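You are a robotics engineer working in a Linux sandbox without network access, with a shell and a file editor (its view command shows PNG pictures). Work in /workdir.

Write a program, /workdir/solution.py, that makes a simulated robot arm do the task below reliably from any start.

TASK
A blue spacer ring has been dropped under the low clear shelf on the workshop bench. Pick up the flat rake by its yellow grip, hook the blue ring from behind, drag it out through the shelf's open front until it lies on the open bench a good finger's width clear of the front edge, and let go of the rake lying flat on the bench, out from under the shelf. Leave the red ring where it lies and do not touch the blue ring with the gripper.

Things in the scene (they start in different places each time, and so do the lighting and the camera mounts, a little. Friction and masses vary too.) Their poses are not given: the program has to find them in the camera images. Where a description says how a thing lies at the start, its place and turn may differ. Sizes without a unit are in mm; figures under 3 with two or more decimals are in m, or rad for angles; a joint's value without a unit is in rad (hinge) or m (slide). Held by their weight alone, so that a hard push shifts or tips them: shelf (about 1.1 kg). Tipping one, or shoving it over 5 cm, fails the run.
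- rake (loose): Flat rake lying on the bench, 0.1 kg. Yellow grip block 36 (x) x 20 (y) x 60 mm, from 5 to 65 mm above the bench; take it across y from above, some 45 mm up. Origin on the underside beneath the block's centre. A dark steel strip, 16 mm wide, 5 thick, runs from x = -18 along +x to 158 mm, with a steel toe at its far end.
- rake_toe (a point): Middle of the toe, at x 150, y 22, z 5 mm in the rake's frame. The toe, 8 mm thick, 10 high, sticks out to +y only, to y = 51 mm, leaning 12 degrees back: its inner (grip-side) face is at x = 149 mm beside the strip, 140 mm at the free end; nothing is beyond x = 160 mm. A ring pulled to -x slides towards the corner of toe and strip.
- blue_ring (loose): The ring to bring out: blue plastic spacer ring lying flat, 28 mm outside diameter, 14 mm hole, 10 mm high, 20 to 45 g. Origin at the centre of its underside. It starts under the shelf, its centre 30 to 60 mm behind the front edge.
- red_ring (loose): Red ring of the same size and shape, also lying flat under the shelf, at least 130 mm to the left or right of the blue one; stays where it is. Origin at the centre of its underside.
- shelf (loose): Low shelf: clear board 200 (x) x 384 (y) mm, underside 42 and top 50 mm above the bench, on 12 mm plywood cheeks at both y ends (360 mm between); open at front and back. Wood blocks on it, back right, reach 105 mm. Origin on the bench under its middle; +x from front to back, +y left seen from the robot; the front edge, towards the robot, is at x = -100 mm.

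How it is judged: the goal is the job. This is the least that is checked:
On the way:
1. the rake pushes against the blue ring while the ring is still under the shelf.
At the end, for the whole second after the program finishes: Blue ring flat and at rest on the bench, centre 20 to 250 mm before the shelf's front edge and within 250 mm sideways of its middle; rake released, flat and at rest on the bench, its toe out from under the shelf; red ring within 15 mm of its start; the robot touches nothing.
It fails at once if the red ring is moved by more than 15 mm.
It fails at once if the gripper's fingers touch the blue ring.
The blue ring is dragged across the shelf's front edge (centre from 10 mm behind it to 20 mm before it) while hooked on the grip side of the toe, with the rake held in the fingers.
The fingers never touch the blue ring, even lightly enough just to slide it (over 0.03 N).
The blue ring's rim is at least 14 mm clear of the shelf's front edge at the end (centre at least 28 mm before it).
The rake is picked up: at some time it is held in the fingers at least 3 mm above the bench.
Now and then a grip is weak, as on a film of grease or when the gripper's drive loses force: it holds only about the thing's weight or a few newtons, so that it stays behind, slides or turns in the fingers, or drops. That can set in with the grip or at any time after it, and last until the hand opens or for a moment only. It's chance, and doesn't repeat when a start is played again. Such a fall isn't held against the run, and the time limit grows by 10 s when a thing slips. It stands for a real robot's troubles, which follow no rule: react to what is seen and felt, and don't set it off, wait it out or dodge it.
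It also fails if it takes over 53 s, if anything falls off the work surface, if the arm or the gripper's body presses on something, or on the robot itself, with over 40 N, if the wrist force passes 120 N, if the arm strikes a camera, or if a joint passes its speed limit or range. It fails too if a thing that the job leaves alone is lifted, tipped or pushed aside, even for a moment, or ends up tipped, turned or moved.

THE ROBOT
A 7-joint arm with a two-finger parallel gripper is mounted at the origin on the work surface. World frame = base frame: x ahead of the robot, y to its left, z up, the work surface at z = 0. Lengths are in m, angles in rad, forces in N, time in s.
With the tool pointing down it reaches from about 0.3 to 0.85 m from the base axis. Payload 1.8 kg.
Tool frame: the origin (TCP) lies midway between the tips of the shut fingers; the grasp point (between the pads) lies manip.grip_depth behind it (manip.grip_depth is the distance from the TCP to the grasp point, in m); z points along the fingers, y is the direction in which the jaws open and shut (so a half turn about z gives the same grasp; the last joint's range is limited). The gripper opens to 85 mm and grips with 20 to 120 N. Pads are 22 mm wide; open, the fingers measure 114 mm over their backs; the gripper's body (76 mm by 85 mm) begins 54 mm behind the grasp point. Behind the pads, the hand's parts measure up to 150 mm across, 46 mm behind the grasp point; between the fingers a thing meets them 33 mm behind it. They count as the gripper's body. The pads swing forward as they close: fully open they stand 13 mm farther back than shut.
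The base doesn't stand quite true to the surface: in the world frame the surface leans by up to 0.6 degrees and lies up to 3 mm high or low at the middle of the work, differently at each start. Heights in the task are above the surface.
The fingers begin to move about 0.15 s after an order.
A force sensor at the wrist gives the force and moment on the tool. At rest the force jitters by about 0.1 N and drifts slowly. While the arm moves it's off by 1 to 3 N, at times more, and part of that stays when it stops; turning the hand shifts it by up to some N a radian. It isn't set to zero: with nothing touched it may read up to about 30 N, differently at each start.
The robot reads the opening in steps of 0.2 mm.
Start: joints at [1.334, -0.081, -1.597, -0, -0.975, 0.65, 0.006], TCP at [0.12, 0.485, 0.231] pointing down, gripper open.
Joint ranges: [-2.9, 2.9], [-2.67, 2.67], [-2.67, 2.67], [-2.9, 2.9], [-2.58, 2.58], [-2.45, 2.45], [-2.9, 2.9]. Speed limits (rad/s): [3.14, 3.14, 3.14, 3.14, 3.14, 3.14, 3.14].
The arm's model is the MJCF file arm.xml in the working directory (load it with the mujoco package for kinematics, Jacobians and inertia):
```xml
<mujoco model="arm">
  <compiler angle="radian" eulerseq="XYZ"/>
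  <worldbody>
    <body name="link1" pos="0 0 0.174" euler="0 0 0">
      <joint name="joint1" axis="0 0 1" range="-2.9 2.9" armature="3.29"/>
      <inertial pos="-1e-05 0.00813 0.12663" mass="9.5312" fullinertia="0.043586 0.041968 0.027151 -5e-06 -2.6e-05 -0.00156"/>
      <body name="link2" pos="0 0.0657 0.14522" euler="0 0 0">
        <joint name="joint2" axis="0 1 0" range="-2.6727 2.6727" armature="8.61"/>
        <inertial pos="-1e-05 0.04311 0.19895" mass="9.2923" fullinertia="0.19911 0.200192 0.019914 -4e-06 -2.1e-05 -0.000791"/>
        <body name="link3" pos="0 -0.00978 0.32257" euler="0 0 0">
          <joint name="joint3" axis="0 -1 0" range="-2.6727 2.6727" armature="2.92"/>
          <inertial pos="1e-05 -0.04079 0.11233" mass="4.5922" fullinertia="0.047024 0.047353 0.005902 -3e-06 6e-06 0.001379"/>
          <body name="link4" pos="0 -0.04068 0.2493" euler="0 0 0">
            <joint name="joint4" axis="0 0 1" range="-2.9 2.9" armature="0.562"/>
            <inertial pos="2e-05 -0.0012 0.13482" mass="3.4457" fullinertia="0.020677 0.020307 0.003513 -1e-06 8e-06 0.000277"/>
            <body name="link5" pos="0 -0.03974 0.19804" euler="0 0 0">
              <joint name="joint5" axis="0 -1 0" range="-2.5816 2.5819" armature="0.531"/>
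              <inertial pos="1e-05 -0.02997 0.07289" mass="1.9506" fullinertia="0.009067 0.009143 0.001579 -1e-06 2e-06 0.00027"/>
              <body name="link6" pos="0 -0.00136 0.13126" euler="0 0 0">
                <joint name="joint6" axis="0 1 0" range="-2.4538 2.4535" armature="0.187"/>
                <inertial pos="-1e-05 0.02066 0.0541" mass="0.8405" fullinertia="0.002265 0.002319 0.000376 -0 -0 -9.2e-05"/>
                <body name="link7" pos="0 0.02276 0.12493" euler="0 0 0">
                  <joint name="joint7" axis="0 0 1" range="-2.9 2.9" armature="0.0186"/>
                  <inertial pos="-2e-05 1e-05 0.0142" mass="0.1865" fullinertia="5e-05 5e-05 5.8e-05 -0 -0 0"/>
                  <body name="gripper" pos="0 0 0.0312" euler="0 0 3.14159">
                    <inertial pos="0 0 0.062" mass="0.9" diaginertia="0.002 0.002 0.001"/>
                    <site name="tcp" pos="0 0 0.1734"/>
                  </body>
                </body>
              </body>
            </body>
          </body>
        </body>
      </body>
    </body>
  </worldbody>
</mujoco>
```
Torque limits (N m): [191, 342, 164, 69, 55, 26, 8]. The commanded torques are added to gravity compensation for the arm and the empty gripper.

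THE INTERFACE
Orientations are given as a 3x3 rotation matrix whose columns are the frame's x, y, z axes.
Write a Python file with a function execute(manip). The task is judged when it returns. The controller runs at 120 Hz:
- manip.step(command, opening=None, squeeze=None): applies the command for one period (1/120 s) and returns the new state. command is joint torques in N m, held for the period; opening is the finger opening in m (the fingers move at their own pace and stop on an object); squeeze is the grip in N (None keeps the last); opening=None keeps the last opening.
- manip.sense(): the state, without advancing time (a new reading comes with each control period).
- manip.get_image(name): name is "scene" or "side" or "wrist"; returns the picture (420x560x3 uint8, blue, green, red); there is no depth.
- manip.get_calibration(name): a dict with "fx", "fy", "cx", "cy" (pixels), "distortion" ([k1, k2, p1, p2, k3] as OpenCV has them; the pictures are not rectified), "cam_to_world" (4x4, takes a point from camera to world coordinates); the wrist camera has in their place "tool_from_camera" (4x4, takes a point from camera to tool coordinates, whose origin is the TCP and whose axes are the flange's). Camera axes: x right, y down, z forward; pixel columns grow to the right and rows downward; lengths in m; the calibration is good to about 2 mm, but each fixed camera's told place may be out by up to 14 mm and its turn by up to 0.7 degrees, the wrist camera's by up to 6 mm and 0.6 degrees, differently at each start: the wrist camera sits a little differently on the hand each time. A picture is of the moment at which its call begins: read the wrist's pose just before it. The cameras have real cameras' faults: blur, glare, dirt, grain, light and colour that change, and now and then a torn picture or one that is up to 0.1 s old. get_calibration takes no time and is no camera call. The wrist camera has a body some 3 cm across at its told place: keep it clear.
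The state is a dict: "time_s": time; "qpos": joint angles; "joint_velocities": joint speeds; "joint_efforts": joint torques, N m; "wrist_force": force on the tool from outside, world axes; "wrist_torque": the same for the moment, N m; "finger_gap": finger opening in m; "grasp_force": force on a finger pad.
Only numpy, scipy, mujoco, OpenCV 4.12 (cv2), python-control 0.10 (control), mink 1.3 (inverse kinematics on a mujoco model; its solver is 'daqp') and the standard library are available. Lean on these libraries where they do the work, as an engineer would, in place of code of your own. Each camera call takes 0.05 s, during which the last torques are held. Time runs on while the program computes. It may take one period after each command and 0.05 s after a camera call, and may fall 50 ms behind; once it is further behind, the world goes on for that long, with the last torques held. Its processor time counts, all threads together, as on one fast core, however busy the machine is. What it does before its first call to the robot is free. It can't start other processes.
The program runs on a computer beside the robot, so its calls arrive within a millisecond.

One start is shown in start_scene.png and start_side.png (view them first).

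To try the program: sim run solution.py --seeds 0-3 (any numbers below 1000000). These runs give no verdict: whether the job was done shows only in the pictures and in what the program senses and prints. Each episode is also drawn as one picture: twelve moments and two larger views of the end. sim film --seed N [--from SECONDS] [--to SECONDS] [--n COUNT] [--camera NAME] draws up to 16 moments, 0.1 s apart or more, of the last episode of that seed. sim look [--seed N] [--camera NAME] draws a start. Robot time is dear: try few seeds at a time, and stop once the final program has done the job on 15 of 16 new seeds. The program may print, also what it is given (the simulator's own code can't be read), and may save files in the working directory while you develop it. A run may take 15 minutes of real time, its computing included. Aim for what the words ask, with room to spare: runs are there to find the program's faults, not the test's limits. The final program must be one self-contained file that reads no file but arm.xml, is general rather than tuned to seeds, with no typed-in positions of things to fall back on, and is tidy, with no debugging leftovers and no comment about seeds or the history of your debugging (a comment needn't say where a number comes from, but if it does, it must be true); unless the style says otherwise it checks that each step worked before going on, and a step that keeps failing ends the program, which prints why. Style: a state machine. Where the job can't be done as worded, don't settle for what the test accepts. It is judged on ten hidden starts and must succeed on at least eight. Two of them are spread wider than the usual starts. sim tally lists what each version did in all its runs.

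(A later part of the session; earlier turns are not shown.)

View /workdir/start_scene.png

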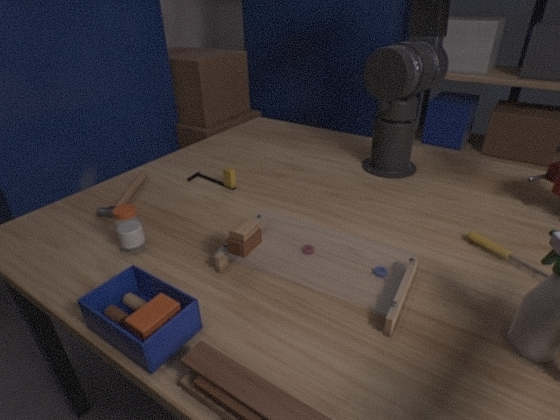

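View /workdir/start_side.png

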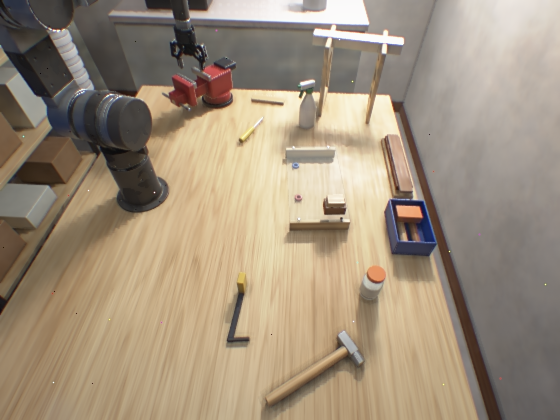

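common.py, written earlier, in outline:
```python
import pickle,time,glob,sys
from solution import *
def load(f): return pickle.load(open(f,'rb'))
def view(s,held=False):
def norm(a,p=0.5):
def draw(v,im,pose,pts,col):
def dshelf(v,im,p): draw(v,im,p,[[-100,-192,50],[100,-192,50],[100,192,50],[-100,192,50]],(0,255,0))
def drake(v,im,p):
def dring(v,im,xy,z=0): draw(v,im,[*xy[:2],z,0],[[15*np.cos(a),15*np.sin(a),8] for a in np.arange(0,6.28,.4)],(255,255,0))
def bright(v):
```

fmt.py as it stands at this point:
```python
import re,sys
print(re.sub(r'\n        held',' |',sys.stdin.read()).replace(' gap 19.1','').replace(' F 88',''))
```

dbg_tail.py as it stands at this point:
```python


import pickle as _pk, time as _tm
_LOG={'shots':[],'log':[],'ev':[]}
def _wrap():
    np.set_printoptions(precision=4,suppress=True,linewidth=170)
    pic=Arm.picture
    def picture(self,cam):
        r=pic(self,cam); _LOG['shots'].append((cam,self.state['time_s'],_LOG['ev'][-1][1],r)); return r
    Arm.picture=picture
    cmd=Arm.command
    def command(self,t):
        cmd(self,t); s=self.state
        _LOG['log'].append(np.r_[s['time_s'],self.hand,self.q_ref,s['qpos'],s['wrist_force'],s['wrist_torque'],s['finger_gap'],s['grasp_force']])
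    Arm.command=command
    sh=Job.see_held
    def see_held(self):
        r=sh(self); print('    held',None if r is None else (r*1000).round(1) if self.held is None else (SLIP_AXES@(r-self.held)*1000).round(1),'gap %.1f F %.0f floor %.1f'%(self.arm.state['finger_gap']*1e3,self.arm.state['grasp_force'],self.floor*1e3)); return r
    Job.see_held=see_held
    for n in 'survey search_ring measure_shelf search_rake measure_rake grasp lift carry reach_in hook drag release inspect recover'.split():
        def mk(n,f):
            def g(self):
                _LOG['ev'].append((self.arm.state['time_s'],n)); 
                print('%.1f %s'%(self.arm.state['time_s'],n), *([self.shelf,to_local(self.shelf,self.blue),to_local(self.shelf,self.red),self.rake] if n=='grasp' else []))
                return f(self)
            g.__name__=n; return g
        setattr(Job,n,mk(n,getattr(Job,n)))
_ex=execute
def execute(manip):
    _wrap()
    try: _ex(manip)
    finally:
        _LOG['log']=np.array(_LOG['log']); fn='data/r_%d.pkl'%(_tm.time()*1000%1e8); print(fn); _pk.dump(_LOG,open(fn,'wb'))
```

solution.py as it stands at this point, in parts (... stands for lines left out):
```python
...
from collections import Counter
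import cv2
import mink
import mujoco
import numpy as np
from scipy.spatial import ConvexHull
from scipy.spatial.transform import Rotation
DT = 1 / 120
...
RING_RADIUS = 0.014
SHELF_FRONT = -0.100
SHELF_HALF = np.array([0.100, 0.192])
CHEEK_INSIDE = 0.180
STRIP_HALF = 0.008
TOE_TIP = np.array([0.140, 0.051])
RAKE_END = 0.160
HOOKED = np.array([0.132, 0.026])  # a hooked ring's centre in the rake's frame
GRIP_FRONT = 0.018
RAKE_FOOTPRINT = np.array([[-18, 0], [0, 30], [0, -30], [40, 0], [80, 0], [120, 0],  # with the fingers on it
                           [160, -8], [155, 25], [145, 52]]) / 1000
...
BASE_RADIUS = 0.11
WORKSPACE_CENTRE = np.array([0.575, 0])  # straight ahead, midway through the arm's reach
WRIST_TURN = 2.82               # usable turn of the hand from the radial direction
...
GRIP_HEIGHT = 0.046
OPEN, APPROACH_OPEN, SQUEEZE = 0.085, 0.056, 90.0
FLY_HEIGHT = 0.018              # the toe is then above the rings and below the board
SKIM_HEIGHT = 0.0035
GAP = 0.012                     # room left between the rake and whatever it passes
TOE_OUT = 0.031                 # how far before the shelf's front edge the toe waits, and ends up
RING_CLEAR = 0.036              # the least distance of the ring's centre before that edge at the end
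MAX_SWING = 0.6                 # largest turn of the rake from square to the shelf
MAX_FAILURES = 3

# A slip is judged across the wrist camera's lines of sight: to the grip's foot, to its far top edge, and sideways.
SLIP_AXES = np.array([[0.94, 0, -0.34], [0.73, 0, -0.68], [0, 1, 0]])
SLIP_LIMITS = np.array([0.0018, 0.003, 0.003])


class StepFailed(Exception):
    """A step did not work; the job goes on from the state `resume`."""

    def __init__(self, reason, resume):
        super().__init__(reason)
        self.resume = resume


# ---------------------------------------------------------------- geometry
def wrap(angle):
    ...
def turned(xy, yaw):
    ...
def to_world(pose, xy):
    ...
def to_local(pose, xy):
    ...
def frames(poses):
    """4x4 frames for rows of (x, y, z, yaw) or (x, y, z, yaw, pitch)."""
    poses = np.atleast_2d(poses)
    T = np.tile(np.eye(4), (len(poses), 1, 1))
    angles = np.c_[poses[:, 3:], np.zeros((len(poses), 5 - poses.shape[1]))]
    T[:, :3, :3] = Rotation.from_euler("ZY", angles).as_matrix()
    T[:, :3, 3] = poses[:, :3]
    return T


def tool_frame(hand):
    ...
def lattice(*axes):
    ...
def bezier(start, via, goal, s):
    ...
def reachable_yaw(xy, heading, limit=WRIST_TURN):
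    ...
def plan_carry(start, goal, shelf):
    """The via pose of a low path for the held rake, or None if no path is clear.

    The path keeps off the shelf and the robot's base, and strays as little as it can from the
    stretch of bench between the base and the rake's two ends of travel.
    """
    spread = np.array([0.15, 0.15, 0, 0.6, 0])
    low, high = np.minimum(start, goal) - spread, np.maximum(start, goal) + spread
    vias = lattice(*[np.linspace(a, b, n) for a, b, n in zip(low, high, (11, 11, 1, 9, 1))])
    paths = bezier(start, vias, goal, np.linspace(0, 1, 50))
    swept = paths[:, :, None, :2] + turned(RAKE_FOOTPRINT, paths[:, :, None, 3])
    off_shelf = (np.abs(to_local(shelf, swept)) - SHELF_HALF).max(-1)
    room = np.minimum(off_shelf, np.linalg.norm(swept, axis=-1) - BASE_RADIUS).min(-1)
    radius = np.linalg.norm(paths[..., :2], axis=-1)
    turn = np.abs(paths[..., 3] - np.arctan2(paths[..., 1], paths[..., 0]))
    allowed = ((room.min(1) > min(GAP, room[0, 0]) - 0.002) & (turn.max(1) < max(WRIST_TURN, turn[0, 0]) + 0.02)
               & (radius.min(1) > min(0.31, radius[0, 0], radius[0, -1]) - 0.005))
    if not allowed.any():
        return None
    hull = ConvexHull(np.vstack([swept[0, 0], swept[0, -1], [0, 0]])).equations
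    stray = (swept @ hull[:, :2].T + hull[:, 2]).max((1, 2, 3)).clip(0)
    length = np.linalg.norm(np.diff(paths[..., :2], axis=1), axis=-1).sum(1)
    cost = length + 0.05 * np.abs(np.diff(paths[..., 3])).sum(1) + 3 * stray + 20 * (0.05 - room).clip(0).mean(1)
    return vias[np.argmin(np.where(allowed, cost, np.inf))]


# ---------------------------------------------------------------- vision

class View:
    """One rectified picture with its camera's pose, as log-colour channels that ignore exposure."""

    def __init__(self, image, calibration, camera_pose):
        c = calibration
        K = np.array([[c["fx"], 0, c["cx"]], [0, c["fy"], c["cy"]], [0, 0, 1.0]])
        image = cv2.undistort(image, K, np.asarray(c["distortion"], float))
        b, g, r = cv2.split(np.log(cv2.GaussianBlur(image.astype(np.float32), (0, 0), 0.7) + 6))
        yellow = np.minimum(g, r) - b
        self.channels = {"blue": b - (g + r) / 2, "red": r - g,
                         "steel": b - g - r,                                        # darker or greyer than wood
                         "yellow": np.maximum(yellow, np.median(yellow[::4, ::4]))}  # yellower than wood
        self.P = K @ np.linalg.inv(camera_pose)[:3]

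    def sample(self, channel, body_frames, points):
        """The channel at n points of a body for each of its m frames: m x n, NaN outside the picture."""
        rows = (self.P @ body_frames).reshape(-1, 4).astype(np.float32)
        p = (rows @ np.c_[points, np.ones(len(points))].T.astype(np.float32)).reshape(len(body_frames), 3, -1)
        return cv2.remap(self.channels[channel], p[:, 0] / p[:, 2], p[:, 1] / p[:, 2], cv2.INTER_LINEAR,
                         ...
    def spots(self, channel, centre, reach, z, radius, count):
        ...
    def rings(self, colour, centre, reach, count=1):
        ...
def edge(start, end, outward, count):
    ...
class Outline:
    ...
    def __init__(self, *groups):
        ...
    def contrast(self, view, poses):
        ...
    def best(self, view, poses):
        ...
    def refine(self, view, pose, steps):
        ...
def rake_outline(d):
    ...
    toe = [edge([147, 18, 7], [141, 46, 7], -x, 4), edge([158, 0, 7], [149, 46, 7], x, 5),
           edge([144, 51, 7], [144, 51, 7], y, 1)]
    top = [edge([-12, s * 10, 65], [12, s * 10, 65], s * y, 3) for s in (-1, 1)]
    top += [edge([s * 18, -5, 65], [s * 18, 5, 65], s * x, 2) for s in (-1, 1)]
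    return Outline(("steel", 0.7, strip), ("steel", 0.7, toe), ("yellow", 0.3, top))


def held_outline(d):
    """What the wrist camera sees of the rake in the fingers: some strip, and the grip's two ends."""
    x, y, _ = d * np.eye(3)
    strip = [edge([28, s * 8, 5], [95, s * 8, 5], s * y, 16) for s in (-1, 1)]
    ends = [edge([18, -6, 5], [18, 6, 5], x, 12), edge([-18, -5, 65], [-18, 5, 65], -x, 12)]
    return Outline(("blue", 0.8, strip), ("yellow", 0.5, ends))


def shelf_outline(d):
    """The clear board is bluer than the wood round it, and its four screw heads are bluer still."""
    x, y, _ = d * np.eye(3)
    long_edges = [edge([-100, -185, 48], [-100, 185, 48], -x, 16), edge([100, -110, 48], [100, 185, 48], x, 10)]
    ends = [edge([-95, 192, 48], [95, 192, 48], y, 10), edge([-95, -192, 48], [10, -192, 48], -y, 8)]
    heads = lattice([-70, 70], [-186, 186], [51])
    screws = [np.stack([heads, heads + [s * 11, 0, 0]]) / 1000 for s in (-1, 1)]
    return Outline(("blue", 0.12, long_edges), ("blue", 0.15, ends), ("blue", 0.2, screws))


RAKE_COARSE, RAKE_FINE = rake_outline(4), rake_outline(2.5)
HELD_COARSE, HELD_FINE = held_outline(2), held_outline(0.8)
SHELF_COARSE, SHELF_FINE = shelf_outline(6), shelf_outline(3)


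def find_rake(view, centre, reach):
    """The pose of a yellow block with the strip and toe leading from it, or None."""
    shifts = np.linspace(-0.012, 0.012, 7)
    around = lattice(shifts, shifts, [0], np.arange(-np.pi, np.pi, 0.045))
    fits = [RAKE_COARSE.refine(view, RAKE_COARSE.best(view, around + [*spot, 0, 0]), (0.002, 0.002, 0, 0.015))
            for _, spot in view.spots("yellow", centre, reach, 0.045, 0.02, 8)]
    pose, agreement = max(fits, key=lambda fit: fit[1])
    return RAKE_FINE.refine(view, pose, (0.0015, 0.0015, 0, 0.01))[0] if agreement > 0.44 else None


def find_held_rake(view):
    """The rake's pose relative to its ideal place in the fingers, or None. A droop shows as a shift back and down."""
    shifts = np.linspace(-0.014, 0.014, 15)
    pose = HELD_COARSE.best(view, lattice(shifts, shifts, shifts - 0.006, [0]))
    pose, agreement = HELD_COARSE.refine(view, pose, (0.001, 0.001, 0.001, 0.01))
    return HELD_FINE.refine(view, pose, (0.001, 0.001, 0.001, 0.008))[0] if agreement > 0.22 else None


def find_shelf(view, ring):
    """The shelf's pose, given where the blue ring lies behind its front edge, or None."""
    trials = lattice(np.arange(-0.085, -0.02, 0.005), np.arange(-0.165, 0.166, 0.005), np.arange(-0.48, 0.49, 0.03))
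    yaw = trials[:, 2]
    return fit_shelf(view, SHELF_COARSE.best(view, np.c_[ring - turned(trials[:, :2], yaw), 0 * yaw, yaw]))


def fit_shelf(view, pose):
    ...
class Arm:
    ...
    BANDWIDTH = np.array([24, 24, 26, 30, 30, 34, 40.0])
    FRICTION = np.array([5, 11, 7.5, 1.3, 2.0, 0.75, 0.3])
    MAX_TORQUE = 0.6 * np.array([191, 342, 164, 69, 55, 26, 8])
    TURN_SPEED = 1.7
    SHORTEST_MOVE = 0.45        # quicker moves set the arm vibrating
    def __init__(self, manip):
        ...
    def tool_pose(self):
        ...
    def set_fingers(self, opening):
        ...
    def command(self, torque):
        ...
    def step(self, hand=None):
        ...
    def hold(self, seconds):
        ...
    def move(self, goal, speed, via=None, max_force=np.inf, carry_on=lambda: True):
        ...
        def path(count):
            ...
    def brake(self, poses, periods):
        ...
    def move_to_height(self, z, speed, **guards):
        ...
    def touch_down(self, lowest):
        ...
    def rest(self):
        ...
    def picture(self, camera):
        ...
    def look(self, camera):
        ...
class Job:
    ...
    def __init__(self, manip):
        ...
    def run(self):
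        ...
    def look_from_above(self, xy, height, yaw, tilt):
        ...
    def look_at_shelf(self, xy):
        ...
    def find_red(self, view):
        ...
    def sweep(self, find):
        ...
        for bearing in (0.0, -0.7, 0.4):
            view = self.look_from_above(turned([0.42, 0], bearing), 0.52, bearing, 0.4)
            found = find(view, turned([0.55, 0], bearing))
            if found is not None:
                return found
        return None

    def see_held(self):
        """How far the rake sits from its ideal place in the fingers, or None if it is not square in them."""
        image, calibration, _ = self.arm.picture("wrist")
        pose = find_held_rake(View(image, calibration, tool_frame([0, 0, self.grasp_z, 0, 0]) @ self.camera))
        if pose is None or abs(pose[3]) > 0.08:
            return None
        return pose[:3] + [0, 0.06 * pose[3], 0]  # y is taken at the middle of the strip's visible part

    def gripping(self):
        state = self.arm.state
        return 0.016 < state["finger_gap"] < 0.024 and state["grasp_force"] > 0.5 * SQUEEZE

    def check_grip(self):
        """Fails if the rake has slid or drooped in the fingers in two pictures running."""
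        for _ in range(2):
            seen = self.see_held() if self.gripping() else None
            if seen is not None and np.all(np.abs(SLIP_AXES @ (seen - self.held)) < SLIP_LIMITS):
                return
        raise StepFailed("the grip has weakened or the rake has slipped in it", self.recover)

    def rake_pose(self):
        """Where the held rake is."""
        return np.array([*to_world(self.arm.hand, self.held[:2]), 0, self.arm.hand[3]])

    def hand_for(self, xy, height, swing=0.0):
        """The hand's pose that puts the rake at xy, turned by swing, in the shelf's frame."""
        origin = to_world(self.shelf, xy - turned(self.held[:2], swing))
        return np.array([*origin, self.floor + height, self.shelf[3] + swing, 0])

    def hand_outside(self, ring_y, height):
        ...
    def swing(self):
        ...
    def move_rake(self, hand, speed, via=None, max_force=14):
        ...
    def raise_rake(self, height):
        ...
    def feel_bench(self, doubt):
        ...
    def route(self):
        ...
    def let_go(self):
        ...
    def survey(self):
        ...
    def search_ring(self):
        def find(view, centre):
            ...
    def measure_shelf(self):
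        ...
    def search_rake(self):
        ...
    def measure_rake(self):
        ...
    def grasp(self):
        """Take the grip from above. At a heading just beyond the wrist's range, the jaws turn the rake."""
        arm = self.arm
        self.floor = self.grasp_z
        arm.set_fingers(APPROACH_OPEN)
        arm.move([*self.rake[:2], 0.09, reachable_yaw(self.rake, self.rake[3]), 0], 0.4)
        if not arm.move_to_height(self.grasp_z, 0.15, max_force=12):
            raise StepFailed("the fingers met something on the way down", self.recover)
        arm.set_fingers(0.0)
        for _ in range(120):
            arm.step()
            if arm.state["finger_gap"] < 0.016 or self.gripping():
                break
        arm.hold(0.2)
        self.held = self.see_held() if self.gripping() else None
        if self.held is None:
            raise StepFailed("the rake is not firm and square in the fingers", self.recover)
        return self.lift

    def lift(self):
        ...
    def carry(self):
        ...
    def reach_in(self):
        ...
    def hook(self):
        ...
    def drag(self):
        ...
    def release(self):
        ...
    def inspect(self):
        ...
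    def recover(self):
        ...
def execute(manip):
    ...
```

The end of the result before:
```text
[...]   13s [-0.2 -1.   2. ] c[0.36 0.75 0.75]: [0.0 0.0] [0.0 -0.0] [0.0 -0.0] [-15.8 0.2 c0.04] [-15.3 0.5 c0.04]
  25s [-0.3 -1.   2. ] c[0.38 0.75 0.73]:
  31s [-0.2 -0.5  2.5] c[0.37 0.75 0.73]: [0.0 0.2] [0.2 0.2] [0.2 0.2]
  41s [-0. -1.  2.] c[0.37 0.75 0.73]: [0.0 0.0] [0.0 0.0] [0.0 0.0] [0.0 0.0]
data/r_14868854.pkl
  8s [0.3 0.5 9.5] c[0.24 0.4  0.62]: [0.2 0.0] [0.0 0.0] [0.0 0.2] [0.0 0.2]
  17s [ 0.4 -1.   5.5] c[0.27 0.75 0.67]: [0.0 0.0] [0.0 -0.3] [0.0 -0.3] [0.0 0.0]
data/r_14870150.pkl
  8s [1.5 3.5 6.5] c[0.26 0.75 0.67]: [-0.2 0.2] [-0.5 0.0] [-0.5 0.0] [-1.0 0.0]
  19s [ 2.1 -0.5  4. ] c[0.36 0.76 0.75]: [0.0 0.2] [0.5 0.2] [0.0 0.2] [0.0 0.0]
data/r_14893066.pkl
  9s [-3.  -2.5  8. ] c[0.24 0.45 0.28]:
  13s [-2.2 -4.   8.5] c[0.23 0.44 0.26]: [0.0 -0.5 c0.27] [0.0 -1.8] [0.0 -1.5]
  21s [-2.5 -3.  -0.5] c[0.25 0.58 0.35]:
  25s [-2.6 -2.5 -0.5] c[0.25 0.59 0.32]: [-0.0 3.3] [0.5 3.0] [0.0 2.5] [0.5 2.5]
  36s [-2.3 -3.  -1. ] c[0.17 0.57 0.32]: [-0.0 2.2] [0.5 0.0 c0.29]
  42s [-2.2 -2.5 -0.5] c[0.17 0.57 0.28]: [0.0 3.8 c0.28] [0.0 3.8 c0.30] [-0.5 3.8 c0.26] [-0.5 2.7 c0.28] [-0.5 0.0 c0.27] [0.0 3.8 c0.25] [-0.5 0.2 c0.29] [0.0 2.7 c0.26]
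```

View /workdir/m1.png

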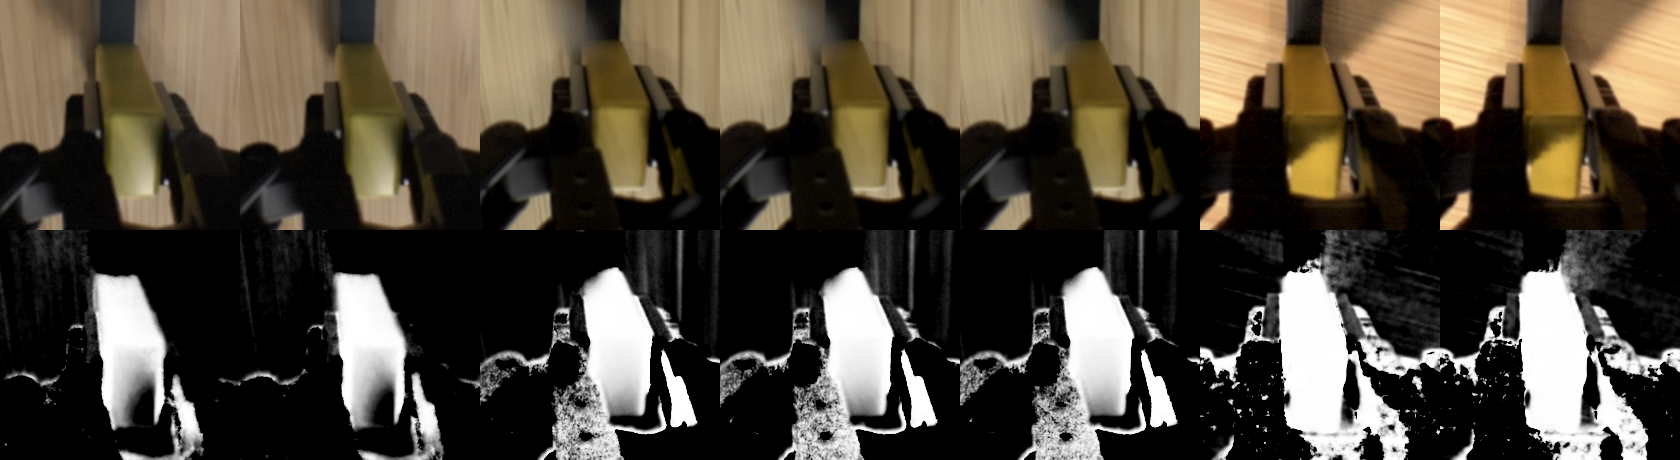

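```bash
cd /workdir; python - <<'EOF'
s=open('solution.py').read()
def rep(a,b):
    global s
    assert a in s,a
    s=s.replace(a,b)
def between(a,b,new):
    global s
    i=s.index(a); j=s.index(b,i); s=s[:i]+new+s[j:]
between("\n# A slip is judged","\n\nclass StepFailed","")
rep("MAX_FAILURES = 3\n","SLIP_LIMIT = 0.0022             # shift of the grip's foot that counts as a slip; a droop of 4 degrees gives as much\nMAX_FAILURES = 3\n")
between("        yellow = np.minimum(g, r) - b","        self.P =",'''        yellow = np.minimum(g, r) - b
        wood = np.median(yellow[::4, ::4])
        self.channels = {
            "blue": b - (g + r) / 2,
            "red": r - g,
            "steel": b - g - r,                                           # darker or greyer than wood
            "yellow": np.maximum(yellow - wood, 0),                       # yellower than wood
            "paint": np.tanh(np.maximum(yellow - wood, 0) / 0.2),         # the same, even all over the grip
            "paint_light": np.exp(np.minimum(g, r)) - np.exp(b + wood),   # linear, so blur does not shift edges
        }
''')
rep("as log-colour channels that ignore exposure.","as colour channels, most of them logarithmic.")
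between("def held_outline","def shelf_outline",'''def strip_outline(d):
    """The part of the strip that the wrist camera sees while the rake is held."""
    return Outline(("blue", 0.8, [edge([35, s * 8, 5], [95, s * 8, 5], [0, s * d, 0], 16) for s in (-1, 1)]))


def foot_outline(channel, scale, distances):
    """The edge at which the grip's front face stands on the strip."""
    return Outline((channel, scale, [edge([18, -6, 5], [18, 6, 5], [d, 0, 0], 8) for d in distances]))


''')
rep("HELD_COARSE, HELD_FINE = held_outline(2), held_outline(0.8)\n",'''STRIP_COARSE, STRIP_FINE = strip_outline(2), strip_outline(1)
FOOT_COARSE, FOOT_FINE = foot_outline("paint", 1, (1, 2.5, 4, 6)), foot_outline("paint_light", 300, (0.7,))
''')
between("def find_held_rake","def find_shelf",'''def find_strip_offset(view):
    """How far to the left of its ideal place in the fingers the held rake's strip shows."""
    pose = STRIP_COARSE.best(view, lattice([0], np.linspace(-0.012, 0.012, 25), [0], np.linspace(-0.04, 0.04, 5)))
    pose, _ = STRIP_FINE.refine(view, pose, (0, 0.0005, 0, 0.004))
    return pose[1] + 0.065 * pose[3]


def find_foot_offset(view, y):
    """How far ahead of its ideal place the held grip's foot shows, or None. Sliding, sinking and drooping all move it."""
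    pose = FOOT_COARSE.best(view, lattice(np.linspace(-0.02, 0.02, 81), [y], [0], [0]))
    if FOOT_COARSE.contrast(view, pose).item() < 0.2:
        return None
    return FOOT_FINE.best(view, pose + lattice(np.linspace(-0.0025, 0.0025, 21), [0], [0], [0]))[0]


''')
between("    def see_held(self)","    def gripping",'''    def look_at_fingers(self):
        """A wrist picture, in the frame of a rake held in the ideal place."""
        image, calibration, _ = self.arm.picture("wrist")
        return View(image, calibration, tool_frame([0, 0, self.grasp_z, 0, 0]) @ self.camera)

    def measure_held(self):
        """The rake's offset (x, y) in the fingers, or None if it is not well in them."""
        view = self.look_at_fingers()
        y = find_strip_offset(view)
        x = find_foot_offset(view, y)
        return None if x is None or abs(x) > 0.01 else np.array([x, y])

''')
rep('''            seen = self.see_held() if self.gripping() else None
            if seen is not None and np.all(np.abs(SLIP_AXES @ (seen - self.held)) < SLIP_LIMITS):
''','''            x = find_foot_offset(self.look_at_fingers(), self.held[1]) if self.gripping() else None
            if x is not None and abs(x - self.held[0]) < SLIP_LIMIT:
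''')
rep("self.held = self.see_held() if","self.held = self.measure_held() if")
rep("self.held[:2]","self.held")
rep("the rake is not firm and square in the fingers","the rake is not firmly in the fingers")
rep('''    """4x4 frames for rows of (x, y, z, yaw) or''','''    """4x4 frames for rows of (x, y, z, yaw) or''')
open('solution.py','w').write(s)
d=open('dbg_tail.py').read()
i=d.index("    sh=Job.see_held"); j=d.index("    for n in 'survey")
d=d[:i]+'''    global find_foot_offset
    ff=find_foot_offset
    def find_foot_offset(v,y):
        r=ff(v,y); print('    held',None if r is None else round(r*1e3,1)); return r
'''+d[j:]
d=d.replace(",to_local(self.shelf,self.red)","")
open('dbg_tail.py','w').write(d)
EOF
python - <<'EOF'
from common import *
H=('grasp','lift','carry','reach_in','hook','drag')
for f in sorted(glob.glob('data/r_*')):
  line=f[7:15]
  for s in load(f)['shots']:
    if s[2] not in H or s[0]!='wrist': continue
    v=view(s,True)
    if s[2]=='grasp': y=find_strip_offset(v); x0=find_foot_offset(v,y); line+=' G(%.1f,%.1f)'%(x0*1e3,y*1e3)
    else: x=find_foot_offset(v,y); line+=' None' if x is None else ' %.1f'%((x-x0)*1e3)
  print(line)
EOF
cat solution.py dbg_tail.py > dbg.py;  sim run dbg.py --seeds 307 | python fmt.py
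```

```text
13951431 G(-0.5,-1.1) G(-0.2,-1.0) G(-0.5,-0.9) G(-0.2,-0.8)
13959862 G(0.5,4.4) 0.2 0.2 G(0.3,4.1) 0.5 0.5 G(0.8,4.1) -0.0 -0.0 G(0.5,4.4) 0.2 0.2
14038498 G(-0.5,-1.1) 0.3 -0.2 -0.2 -0.2 -0.2 -0.2
14039044 G(0.5,4.4) 0.2 0.2 0.2 0.2 -0.3 -0.2
14053113 G(1.3,3.0) 0.0 -2.5 -2.0 G(-4.2,-1.0) -0.2 -3.0 -3.0 G(-4.7,-0.7) 0.7 1.0 0.5 0.5 1.0 1.0
14063487 G(0.8,2.0) 0.0 0.2 G(-1.2,1.6) 0.0 0.5 G(-1.2,1.0) 0.0 1.0 1.0 G(-0.8,1.6) 0.2 0.5 0.5 0.5 0.5 G(-2.0,1.9) 0.3 0.3 -0.2 0.3
14416355 G(-0.2,2.7) 0.0 -0.0 -0.0 0.0 0.0 -0.0
14418079 G(0.8,2.5) 0.0 0.2 0.2 0.2 -0.0 0.2
14418804 G(1.7,-0.3) 0.0 -0.5 -0.5 -0.5 -0.0 -0.5
14419001 G(0.3,2.6) 0.0 -0.0 -0.0 0.0 0.0 -0.0
14489142 G(3.3,2.5) -0.8 -0.0 -0.3 -0.2 -0.2 -0.3
14489411 G(0.3,3.9) 0.0 -0.0 -0.0 0.5 0.5 -0.0
14489555 G(-0.5,2.2) -0.2 -0.3 -0.3 -0.3 -0.3 -0.3
14489624 G(-2.7,0.2) 0.0 0.0 0.0 0.0 0.0 0.0
14509737 G(-1.8,3.3) 0.0 -0.5 0.0 0.0 0.0 -0.5
14510664 G(0.3,2.3) 0.0 -0.0 -0.5 0.0 -0.2 0.2
14512881 G(-3.2,4.0) 0.0 -0.5 -1.2 -1.0 -1.2 -0.5 -0.5 -0.5
14518019 G(-1.2,3.0) G(-0.8,2.2) 0.0 0.0 0.0 -0.0 -0.3 0.0
14589017 G(-2.8,-1.8) 0.3 6.3 6.5 G(-2.3,-0.9) 0.0 -0.5 -0.5 None None G(-2.3,-1.5) G(-2.8,-1.4) 0.0 0.0 0.0 0.3
14593975 G(1.2,1.6) 0.0 None None G(0.7,1.3) 0.2 0.0 0.3 0.5 0.0 None None G(-2.2,1.2) 0.0 0.0 0.2 -0.3
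14641644 G(-2.3,3.1) 0.0 G(-0.2,2.9) 0.0 -6.8 -6.5 G(-1.8,2.9) 0.0 0.0 0.0 G(-1.8,2.3) 0.0 0.0 0.0 0.0
14650381 G(-2.7,-0.0) 0.5 G(-1.8,-0.2) 0.0 0.0 0.0 None None G(-1.3,-0.3) G(-0.5,-0.2) 0.0 0.2 0.2 G(-0.8,-0.0) 0.0 0.0 0.0 0.0
14868854 G(2.3,0.3) 0.3 0.0 -0.0 -0.0 G(-0.8,0.4) 0.0 0.0 0.0 0.0
14870150 G(1.7,1.5) -0.2 -0.5 -0.5 -1.0 G(-1.3,2.1) 0.0 0.5 0.0 0.0
14893066 G(-1.7,-3.0) G(-1.8,-2.2) 0.0 0.0 -0.2 G(-2.7,-2.5) G(-2.2,-2.6) 0.0 0.5 0.0 0.5 G(-2.7,-2.3) 0.2 0.5 G(-1.7,-2.2) 0.0 0.0 -0.5 -0.5 -0.5 0.0 -0.5 0.0
seed 307: ran (29.29 s, 0.88 s of it while the program computed)
  peaks (forces smoothed over 0.04 s; joint_speed as a share of its limit): {'wrist_N': 7.06, 'joint_speed': 0.71}
  printed:
    0.0 survey
    0.1 measure_shelf
    2.7 search_rake
    4.7 measure_rake
    6.3 grasp [ 0.6491  0.0152 -0.0001  0.1033] [-0.045   0.1101] [ 0.4308 -0.2351  0.     -1.6565] | -1.7
    8.5 lift
    8.7 s, lift: the grip has given way
    8.7 recover
    9.9 measure_rake
    10.8 grasp [ 0.6491  0.0152 -0.0001  0.1033] [-0.045   0.1101] [ 0.4268 -0.2345  0.     -1.6497] | -1.5
    13.0 lift | -1.2
    13.7 carry | -1.8 | -1.5
    18.2 reach_in | -1.7
    21.0 hook | -1.3
    22.7 drag | -1.7
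    25.0 release
    26.7 inspect
    Done: the blue ring's centre is 62 mm and the toe 24 mm before the shelf's front edge.
    data/r_15047392.pkl
seed 307 drawn, picture: /workdir/pics/film_43_307.png
1 run
```

```bash
cd /workdir; python -c "import solution"; awk 'length>125' solution.py; sim run solution.py --seeds 400-407 | grep -v drawn; sim run solution.py --seeds 408-415 | grep -v drawn; ls pics | grep _4[01][0-9]
```

```text
seed 400: ran (23.85 s, 0.57 s of it while the program computed)
  peaks (forces smoothed over 0.04 s; joint_speed as a share of its limit): {'wrist_N': 7.2, 'joint_speed': 0.67}
  printed:
    Done: the blue ring's centre is 67 mm and the toe 23 mm before the shelf's front edge.
    The red ring is seen 2 mm from its start.
seed 401: ran (26.52 s, 0.71 s of it while the program computed)
  peaks (forces smoothed over 0.04 s; joint_speed as a share of its limit): {'wrist_N': 7.88, 'joint_speed': 0.6}
  printed:
    6.5 s, lift: the grip has given way
    Done: the blue ring's centre is 66 mm and the toe 25 mm before the shelf's front edge.
    The red ring is seen 1 mm from its start.
seed 402: ran (25.21 s, 0.62 s of it while the program computed)
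  peaks (forces smoothed over 0.04 s; joint_speed as a share of its limit): {'wrist_N': 8.17, 'joint_speed': 0.61}
  printed:
    Done: the blue ring's centre is 63 mm and the toe 16 mm before the shelf's front edge.
    The red ring is seen 2 mm from its start.
seed 403: ran (26.33 s, 0.57 s of it while the program computed)
  peaks (forces smoothed over 0.04 s; joint_speed as a share of its limit): {'wrist_N': 7.65, 'joint_speed': 0.59}
  printed:
    Done: the blue ring's centre is 66 mm and the toe 24 mm before the shelf's front edge.
    The red ring is seen 1 mm from its start.
seed 404: ran (21.72 s, 0.62 s of it while the program computed)
  peaks (forces smoothed over 0.04 s; joint_speed as a share of its limit): {'wrist_N': 6.82, 'joint_speed': 0.76}
  printed:
    Done: the blue ring's centre is 60 mm and the toe 25 mm before the shelf's front edge.
    The red ring is seen 1 mm from its start.
seed 405: ran (27.15 s, 0.61 s of it while the program computed)
  peaks (forces smoothed over 0.04 s; joint_speed as a share of its limit): {'wrist_N': 7.98, 'joint_speed': 0.6}
  printed:
    Done: the blue ring's centre is 59 mm and the toe 25 mm before the shelf's front edge.
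    The red ring is seen 1 mm from its start.
seed 406: ran (24.02 s, 0.57 s of it while the program computed)
  peaks (forces smoothed over 0.04 s; joint_speed as a share of its limit): {'wrist_N': 7.02, 'joint_speed': 0.6}
  printed:
    Done: the blue ring's centre is 62 mm and the toe 23 mm before the shelf's front edge.
    The red ring is seen 1 mm from its start.
seed 407: ran (30.54 s, 0.8 s of it while the program computed)
  peaks (forces smoothed over 0.04 s; joint_speed as a share of its limit): {'wrist_N': 6.15, 'joint_speed': 0.72}
  printed:
    7.0 s, lift: the grip has given way
    11.6 s, lift: the grip has given way
    Done: the blue ring's centre is 58 mm and the toe 25 mm before the shelf's front edge.
    The red ring is seen 1 mm from its start.
8 run
seed 408: ran (26.33 s, 0.58 s of it while the program computed)
  peaks (forces smoothed over 0.04 s; joint_speed as a share of its limit): {'wrist_N': 7.76, 'joint_speed': 0.59}
  printed:
    Done: the blue ring's centre is 61 mm and the toe 23 mm before the shelf's front edge.
    The red ring is seen 1 mm from its start.
seed 409: ran (24.04 s, 0.62 s of it while the program computed)
  peaks (forces smoothed over 0.04 s; joint_speed as a share of its limit): {'wrist_N': 6.77, 'joint_speed': 0.75}
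  printed:
    Done: the blue ring's centre is 66 mm and the toe 23 mm before the shelf's front edge.
    The red ring is seen 1 mm from its start.
seed 410: ran (24.59 s, 0.58 s of it while the program computed)
  peaks (forces smoothed over 0.04 s; joint_speed as a share of its limit): {'wrist_N': 5.91, 'joint_speed': 0.69}
  printed:
    Done: the blue ring's centre is 56 mm and the toe 21 mm before the shelf's front edge.
    The red ring is seen 2 mm from its start.
seed 411: ran (21.85 s, 0.57 s of it while the program computed)
  peaks (forces smoothed over 0.04 s; joint_speed as a share of its limit): {'wrist_N': 8.95, 'joint_speed': 0.58}
  printed:
    Done: the blue ring's centre is 60 mm and the toe 27 mm before the shelf's front edge.
    The red ring is seen 1 mm from its start.
seed 412: ran (25.52 s, 0.63 s of it while the program computed)
  peaks (forces smoothed over 0.04 s; joint_speed as a share of its limit): {'wrist_N': 5.46, 'joint_speed': 0.55}
  printed:
    Done: the blue ring's centre is 66 mm and the toe 22 mm before the shelf's front edge.
    The red ring is seen 1 mm from its start.
seed 413: ran (35.93 s, 0.81 s of it while the program computed)
  peaks (forces smoothed over 0.04 s; joint_speed as a share of its limit): {'wrist_N': 7.85, 'joint_speed': 0.54}
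  printed:
    8.0 s, lift: the grip has given way
    12.5 s, lift: the grip has given way
    Done: the blue ring's centre is 64 mm and the toe 20 mm before the shelf's front edge.
    The red ring is seen 2 mm from its start.
seed 414: ran (33.17 s, 0.82 s of it while the program computed)
  peaks (forces smoothed over 0.04 s; joint_speed as a share of its limit): {'wrist_N': 11.12, 'joint_speed': 0.65}
  printed:
    8.0 s, lift: the grip has given way
    12.6 s, lift: the grip has given way
    Done: the blue ring's centre is 60 mm and the toe 24 mm before the shelf's front edge.
    The red ring is seen 0 mm from its start.
seed 415: ran (22.86 s, 0.62 s of it while the program computed)
  peaks (forces smoothed over 0.04 s; joint_speed as a share of its limit): {'wrist_N': 6.93, 'joint_speed': 0.5}
  printed:
    Done: the blue ring's centre is 64 mm and the toe 19 mm before the shelf's front edge.
    The red ring is seen 1 mm from its start.
8 run
film_51_400.png
film_51_401.png
film_51_402.png
film_51_403.png
film_51_404.png
film_51_405.png
film_51_406.png
film_51_407.png
film_59_408.png
film_59_409.png
film_59_410.png
film_59_411.png
film_59_412.png
film_59_413.png
film_59_414.png
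film_59_415.png
```

```bash
cd /workdir; python - <<'EOF'
import cv2,glob,numpy as np
F=sorted(glob.glob('pics/film_5[19]_4*.png'),key=lambda f:f[-7:])
I=[]
for f in F:
    im=cv2.resize(cv2.imread(f)[675:,:600],(480,360)); cv2.putText(im,f[-7:-4],(400,25),0,.8,(255,255,255),2); I.append(im)
cv2.imwrite('m1.png',np.vstack([np.hstack(I[i:i+4]) for i in range(0,16,4)]))
EOF
sim run solution.py --seeds 413-414 | grep -v drawn; sim tally | tail -20
```

View /workdir/m1.png

View /workdir/pics/film_59_414.png

```text
seed 413: ran (26.57 s, 0.62 s of it while the program computed)
  peaks (forces smoothed over 0.04 s; joint_speed as a share of its limit): {'wrist_N': 10.15, 'joint_speed': 0.54}
  printed:
    Done: the blue ring's centre is 64 mm and the toe 21 mm before the shelf's front edge.
    The red ring is seen 2 mm from its start.
seed 414: ran (24.22 s, 0.6 s of it while the program computed)
  peaks (forces smoothed over 0.04 s; joint_speed as a share of its limit): {'wrist_N': 5.12, 'joint_speed': 0.65}
  printed:
    Done: the blue ring's centre is 60 mm and the toe 24 mm before the shelf's front edge.
    The red ring is seen 0 mm from its start.
2 run
version 1, c0.py: 1 runs, on seeds 1; peak wrist force 6 N, highest fall 0 mm, largest shift of a thing to be left alone 0 mm
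version 2, c1.py: 8 runs, on seeds 0-7; peak wrist force 6 N, highest fall 0 mm, largest shift of a thing to be left alone 0 mm
version 3, dbg.py: 2 runs, on seeds 0-1; peak wrist force 7 N, highest fall 0 mm, largest shift of a thing to be left alone 0 mm
version 4, dbg.py: 4 runs, on seeds 0-1,4,6; peak wrist force 14 N, highest fall 5 mm, largest shift of a thing to be left alone 0 mm
version 5, dbg.py: 4 runs, on seeds 7,101,104,135; peak wrist force 15 N, highest fall 0 mm, largest shift of a thing to be left alone 0 mm
version 6, dbg.py: 8 runs, on seeds 200-207; peak wrist force 8 N, highest fall 0 mm, largest shift of a thing to be left alone 0 mm
version 7, inj1.py: 2 runs, on seeds 210-211; peak wrist force 9 N, highest fall 4 mm, largest shift of a thing to be left alone 0 mm
version 8, inj2.py: 2 runs, on seeds 212-213; peak wrist force 14 N, highest fall 1 mm, largest shift of a thing to be left alone 0 mm
version 9, solution.py: 8 runs, on seeds 300-307; peak wrist force 9 N, highest fall 0 mm, largest shift of a thing to be left alone 0 mm
version 10, dbg.py: 3 runs, on seeds 301,305,307; peak wrist force 9 N, highest fall 0 mm, largest shift of a thing to be left alone 0 mm
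version 11, dbg.py: 1 runs, on seeds 307; peak wrist force 7 N, highest fall 0 mm, largest shift of a thing to be left alone 0 mm
version 12, solution.py as it stands: 18 runs, on seeds 400-415; peak wrist force 11 N, highest fall 0 mm, largest shift of a thing to be left alone 0 mm
```

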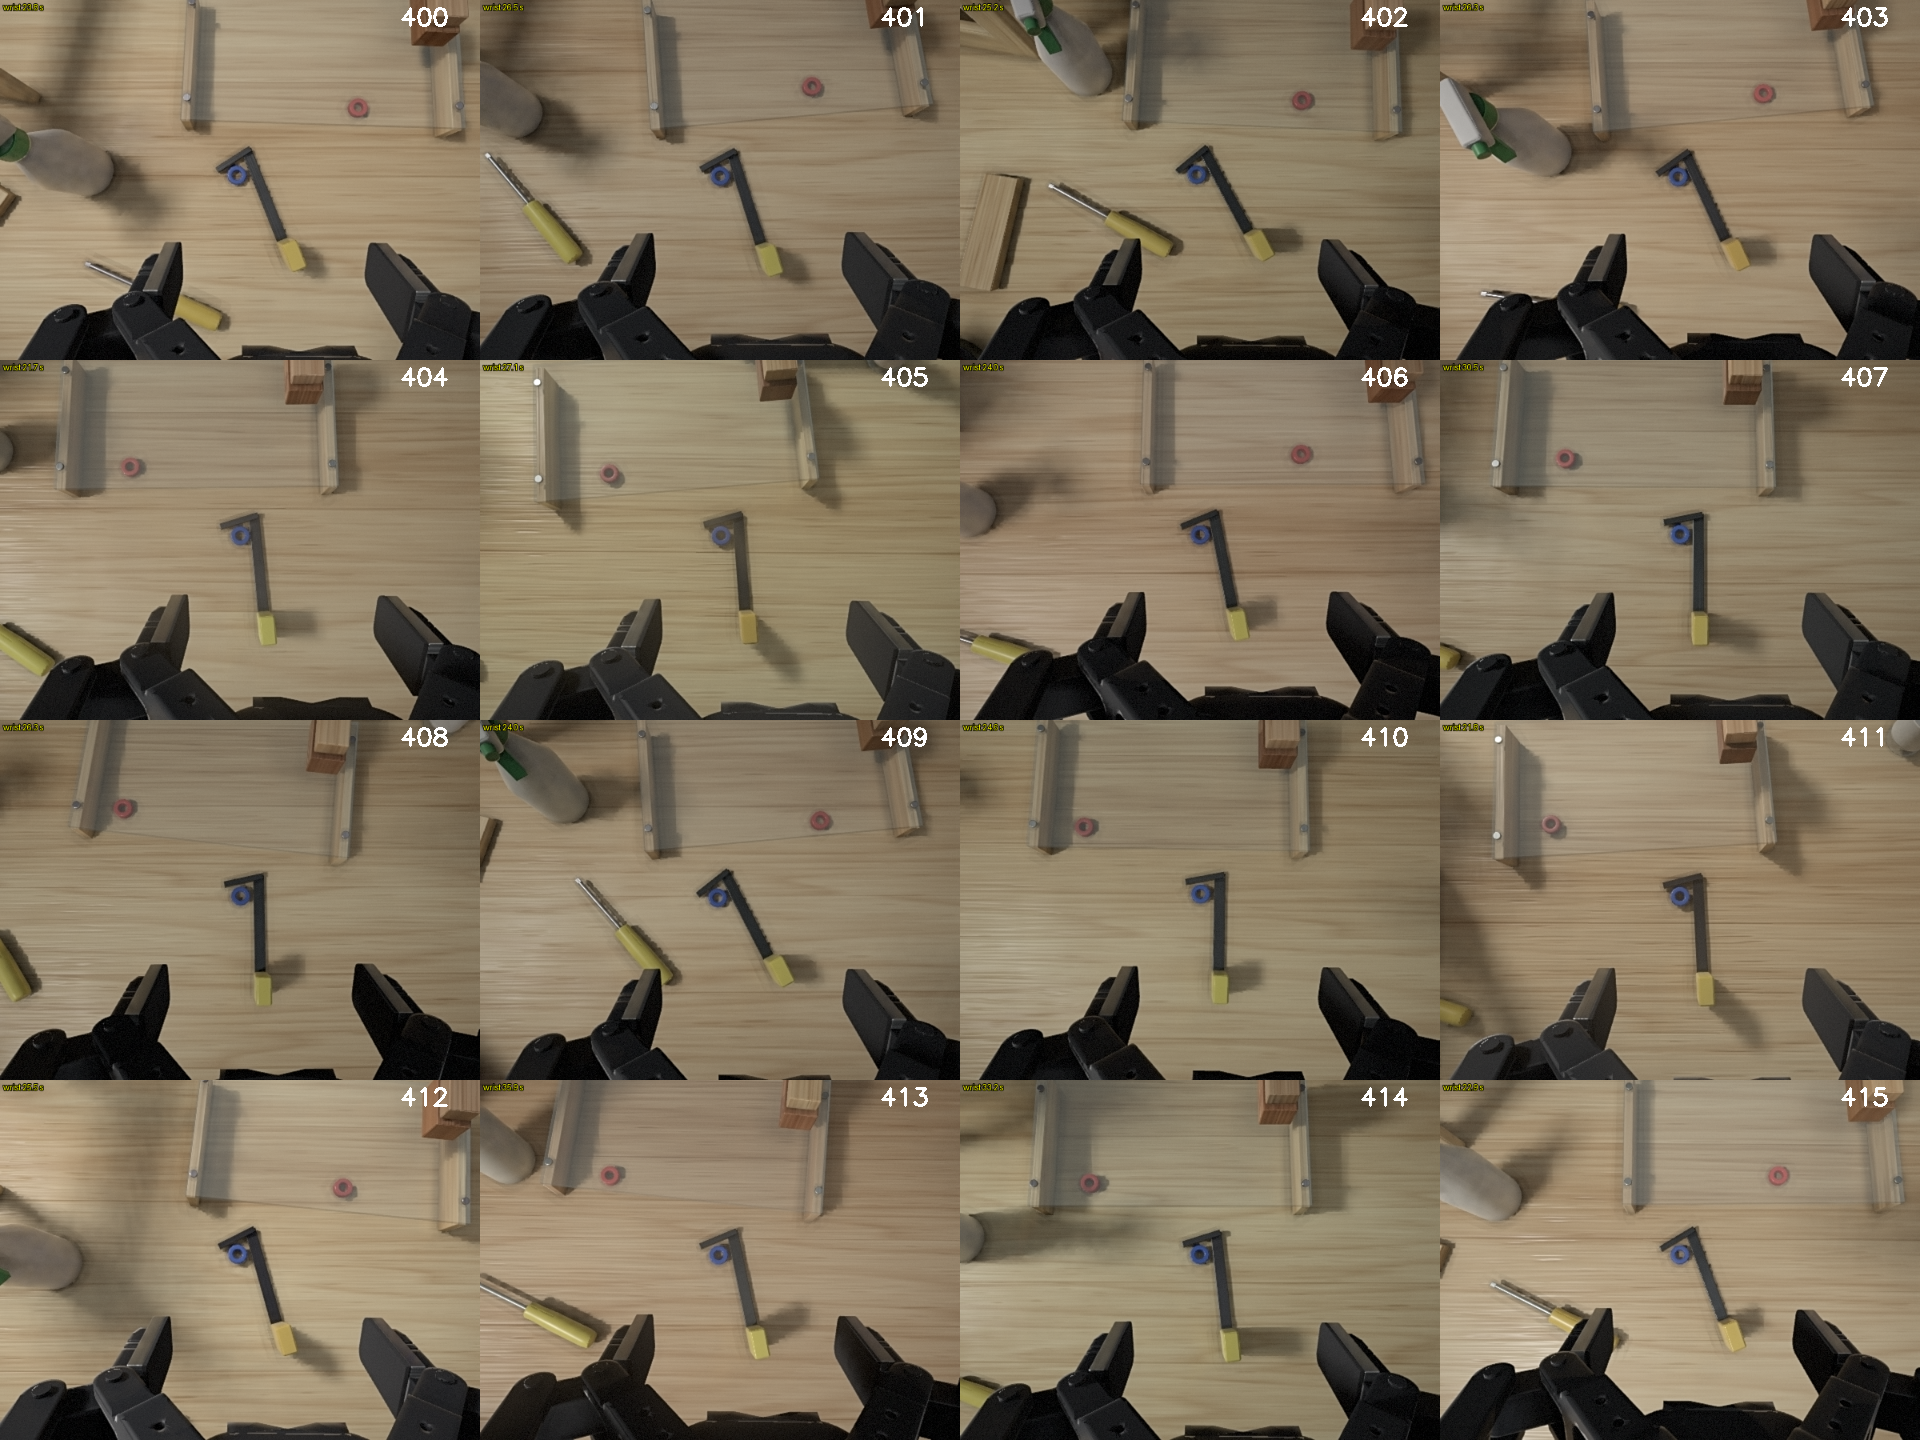

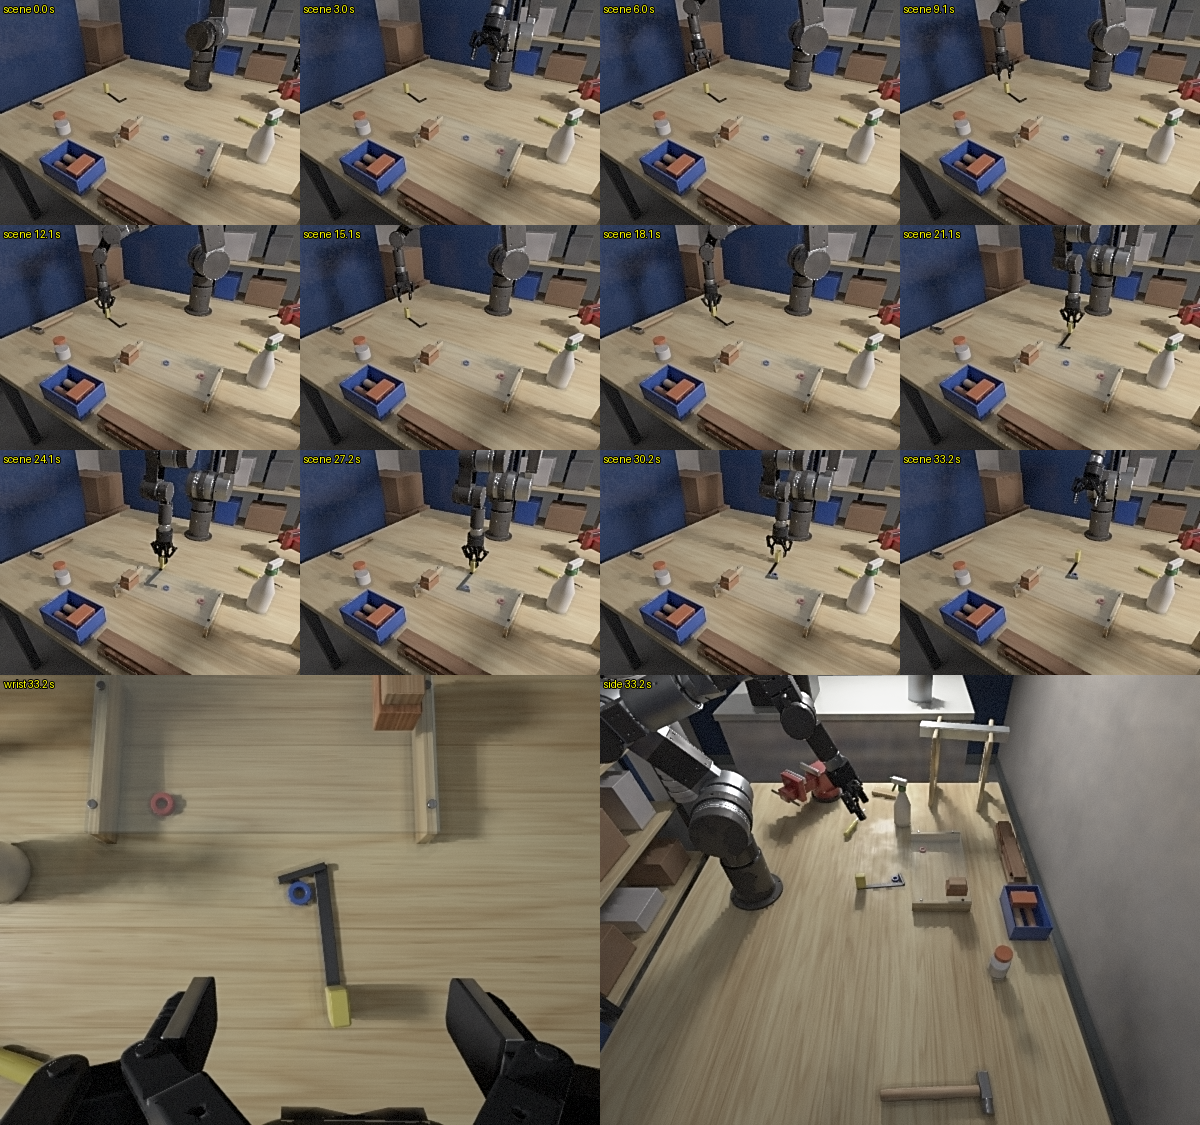

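```bash
cd /workdir; python - <<'EOF'
import re
s=open('solution.py').read()
print([n for n in set(re.findall(r'\b[A-Z_]{3,}\b',s)+re.findall(r'def (\w+)',s)) if len(re.findall(r'\b'+n+r'\b',s))<2], len(s.splitlines()))
EOF
grep -nE "seed|debug|pickle|open\(" solution.py; mkdir -p dev; mv *_part.py *_tail.py c0.py c1.py t?.py dbg.py inj?.py common.py fmt.py out1.txt m?.png data looks dev/; ls
```

```text
['WARP_INVERSE_MAP', 'PID', 'execute', 'BORDER_REPLICATE'] 747
arm.xml
dev
pics
solution.py
start_scene.png
start_side.png
```

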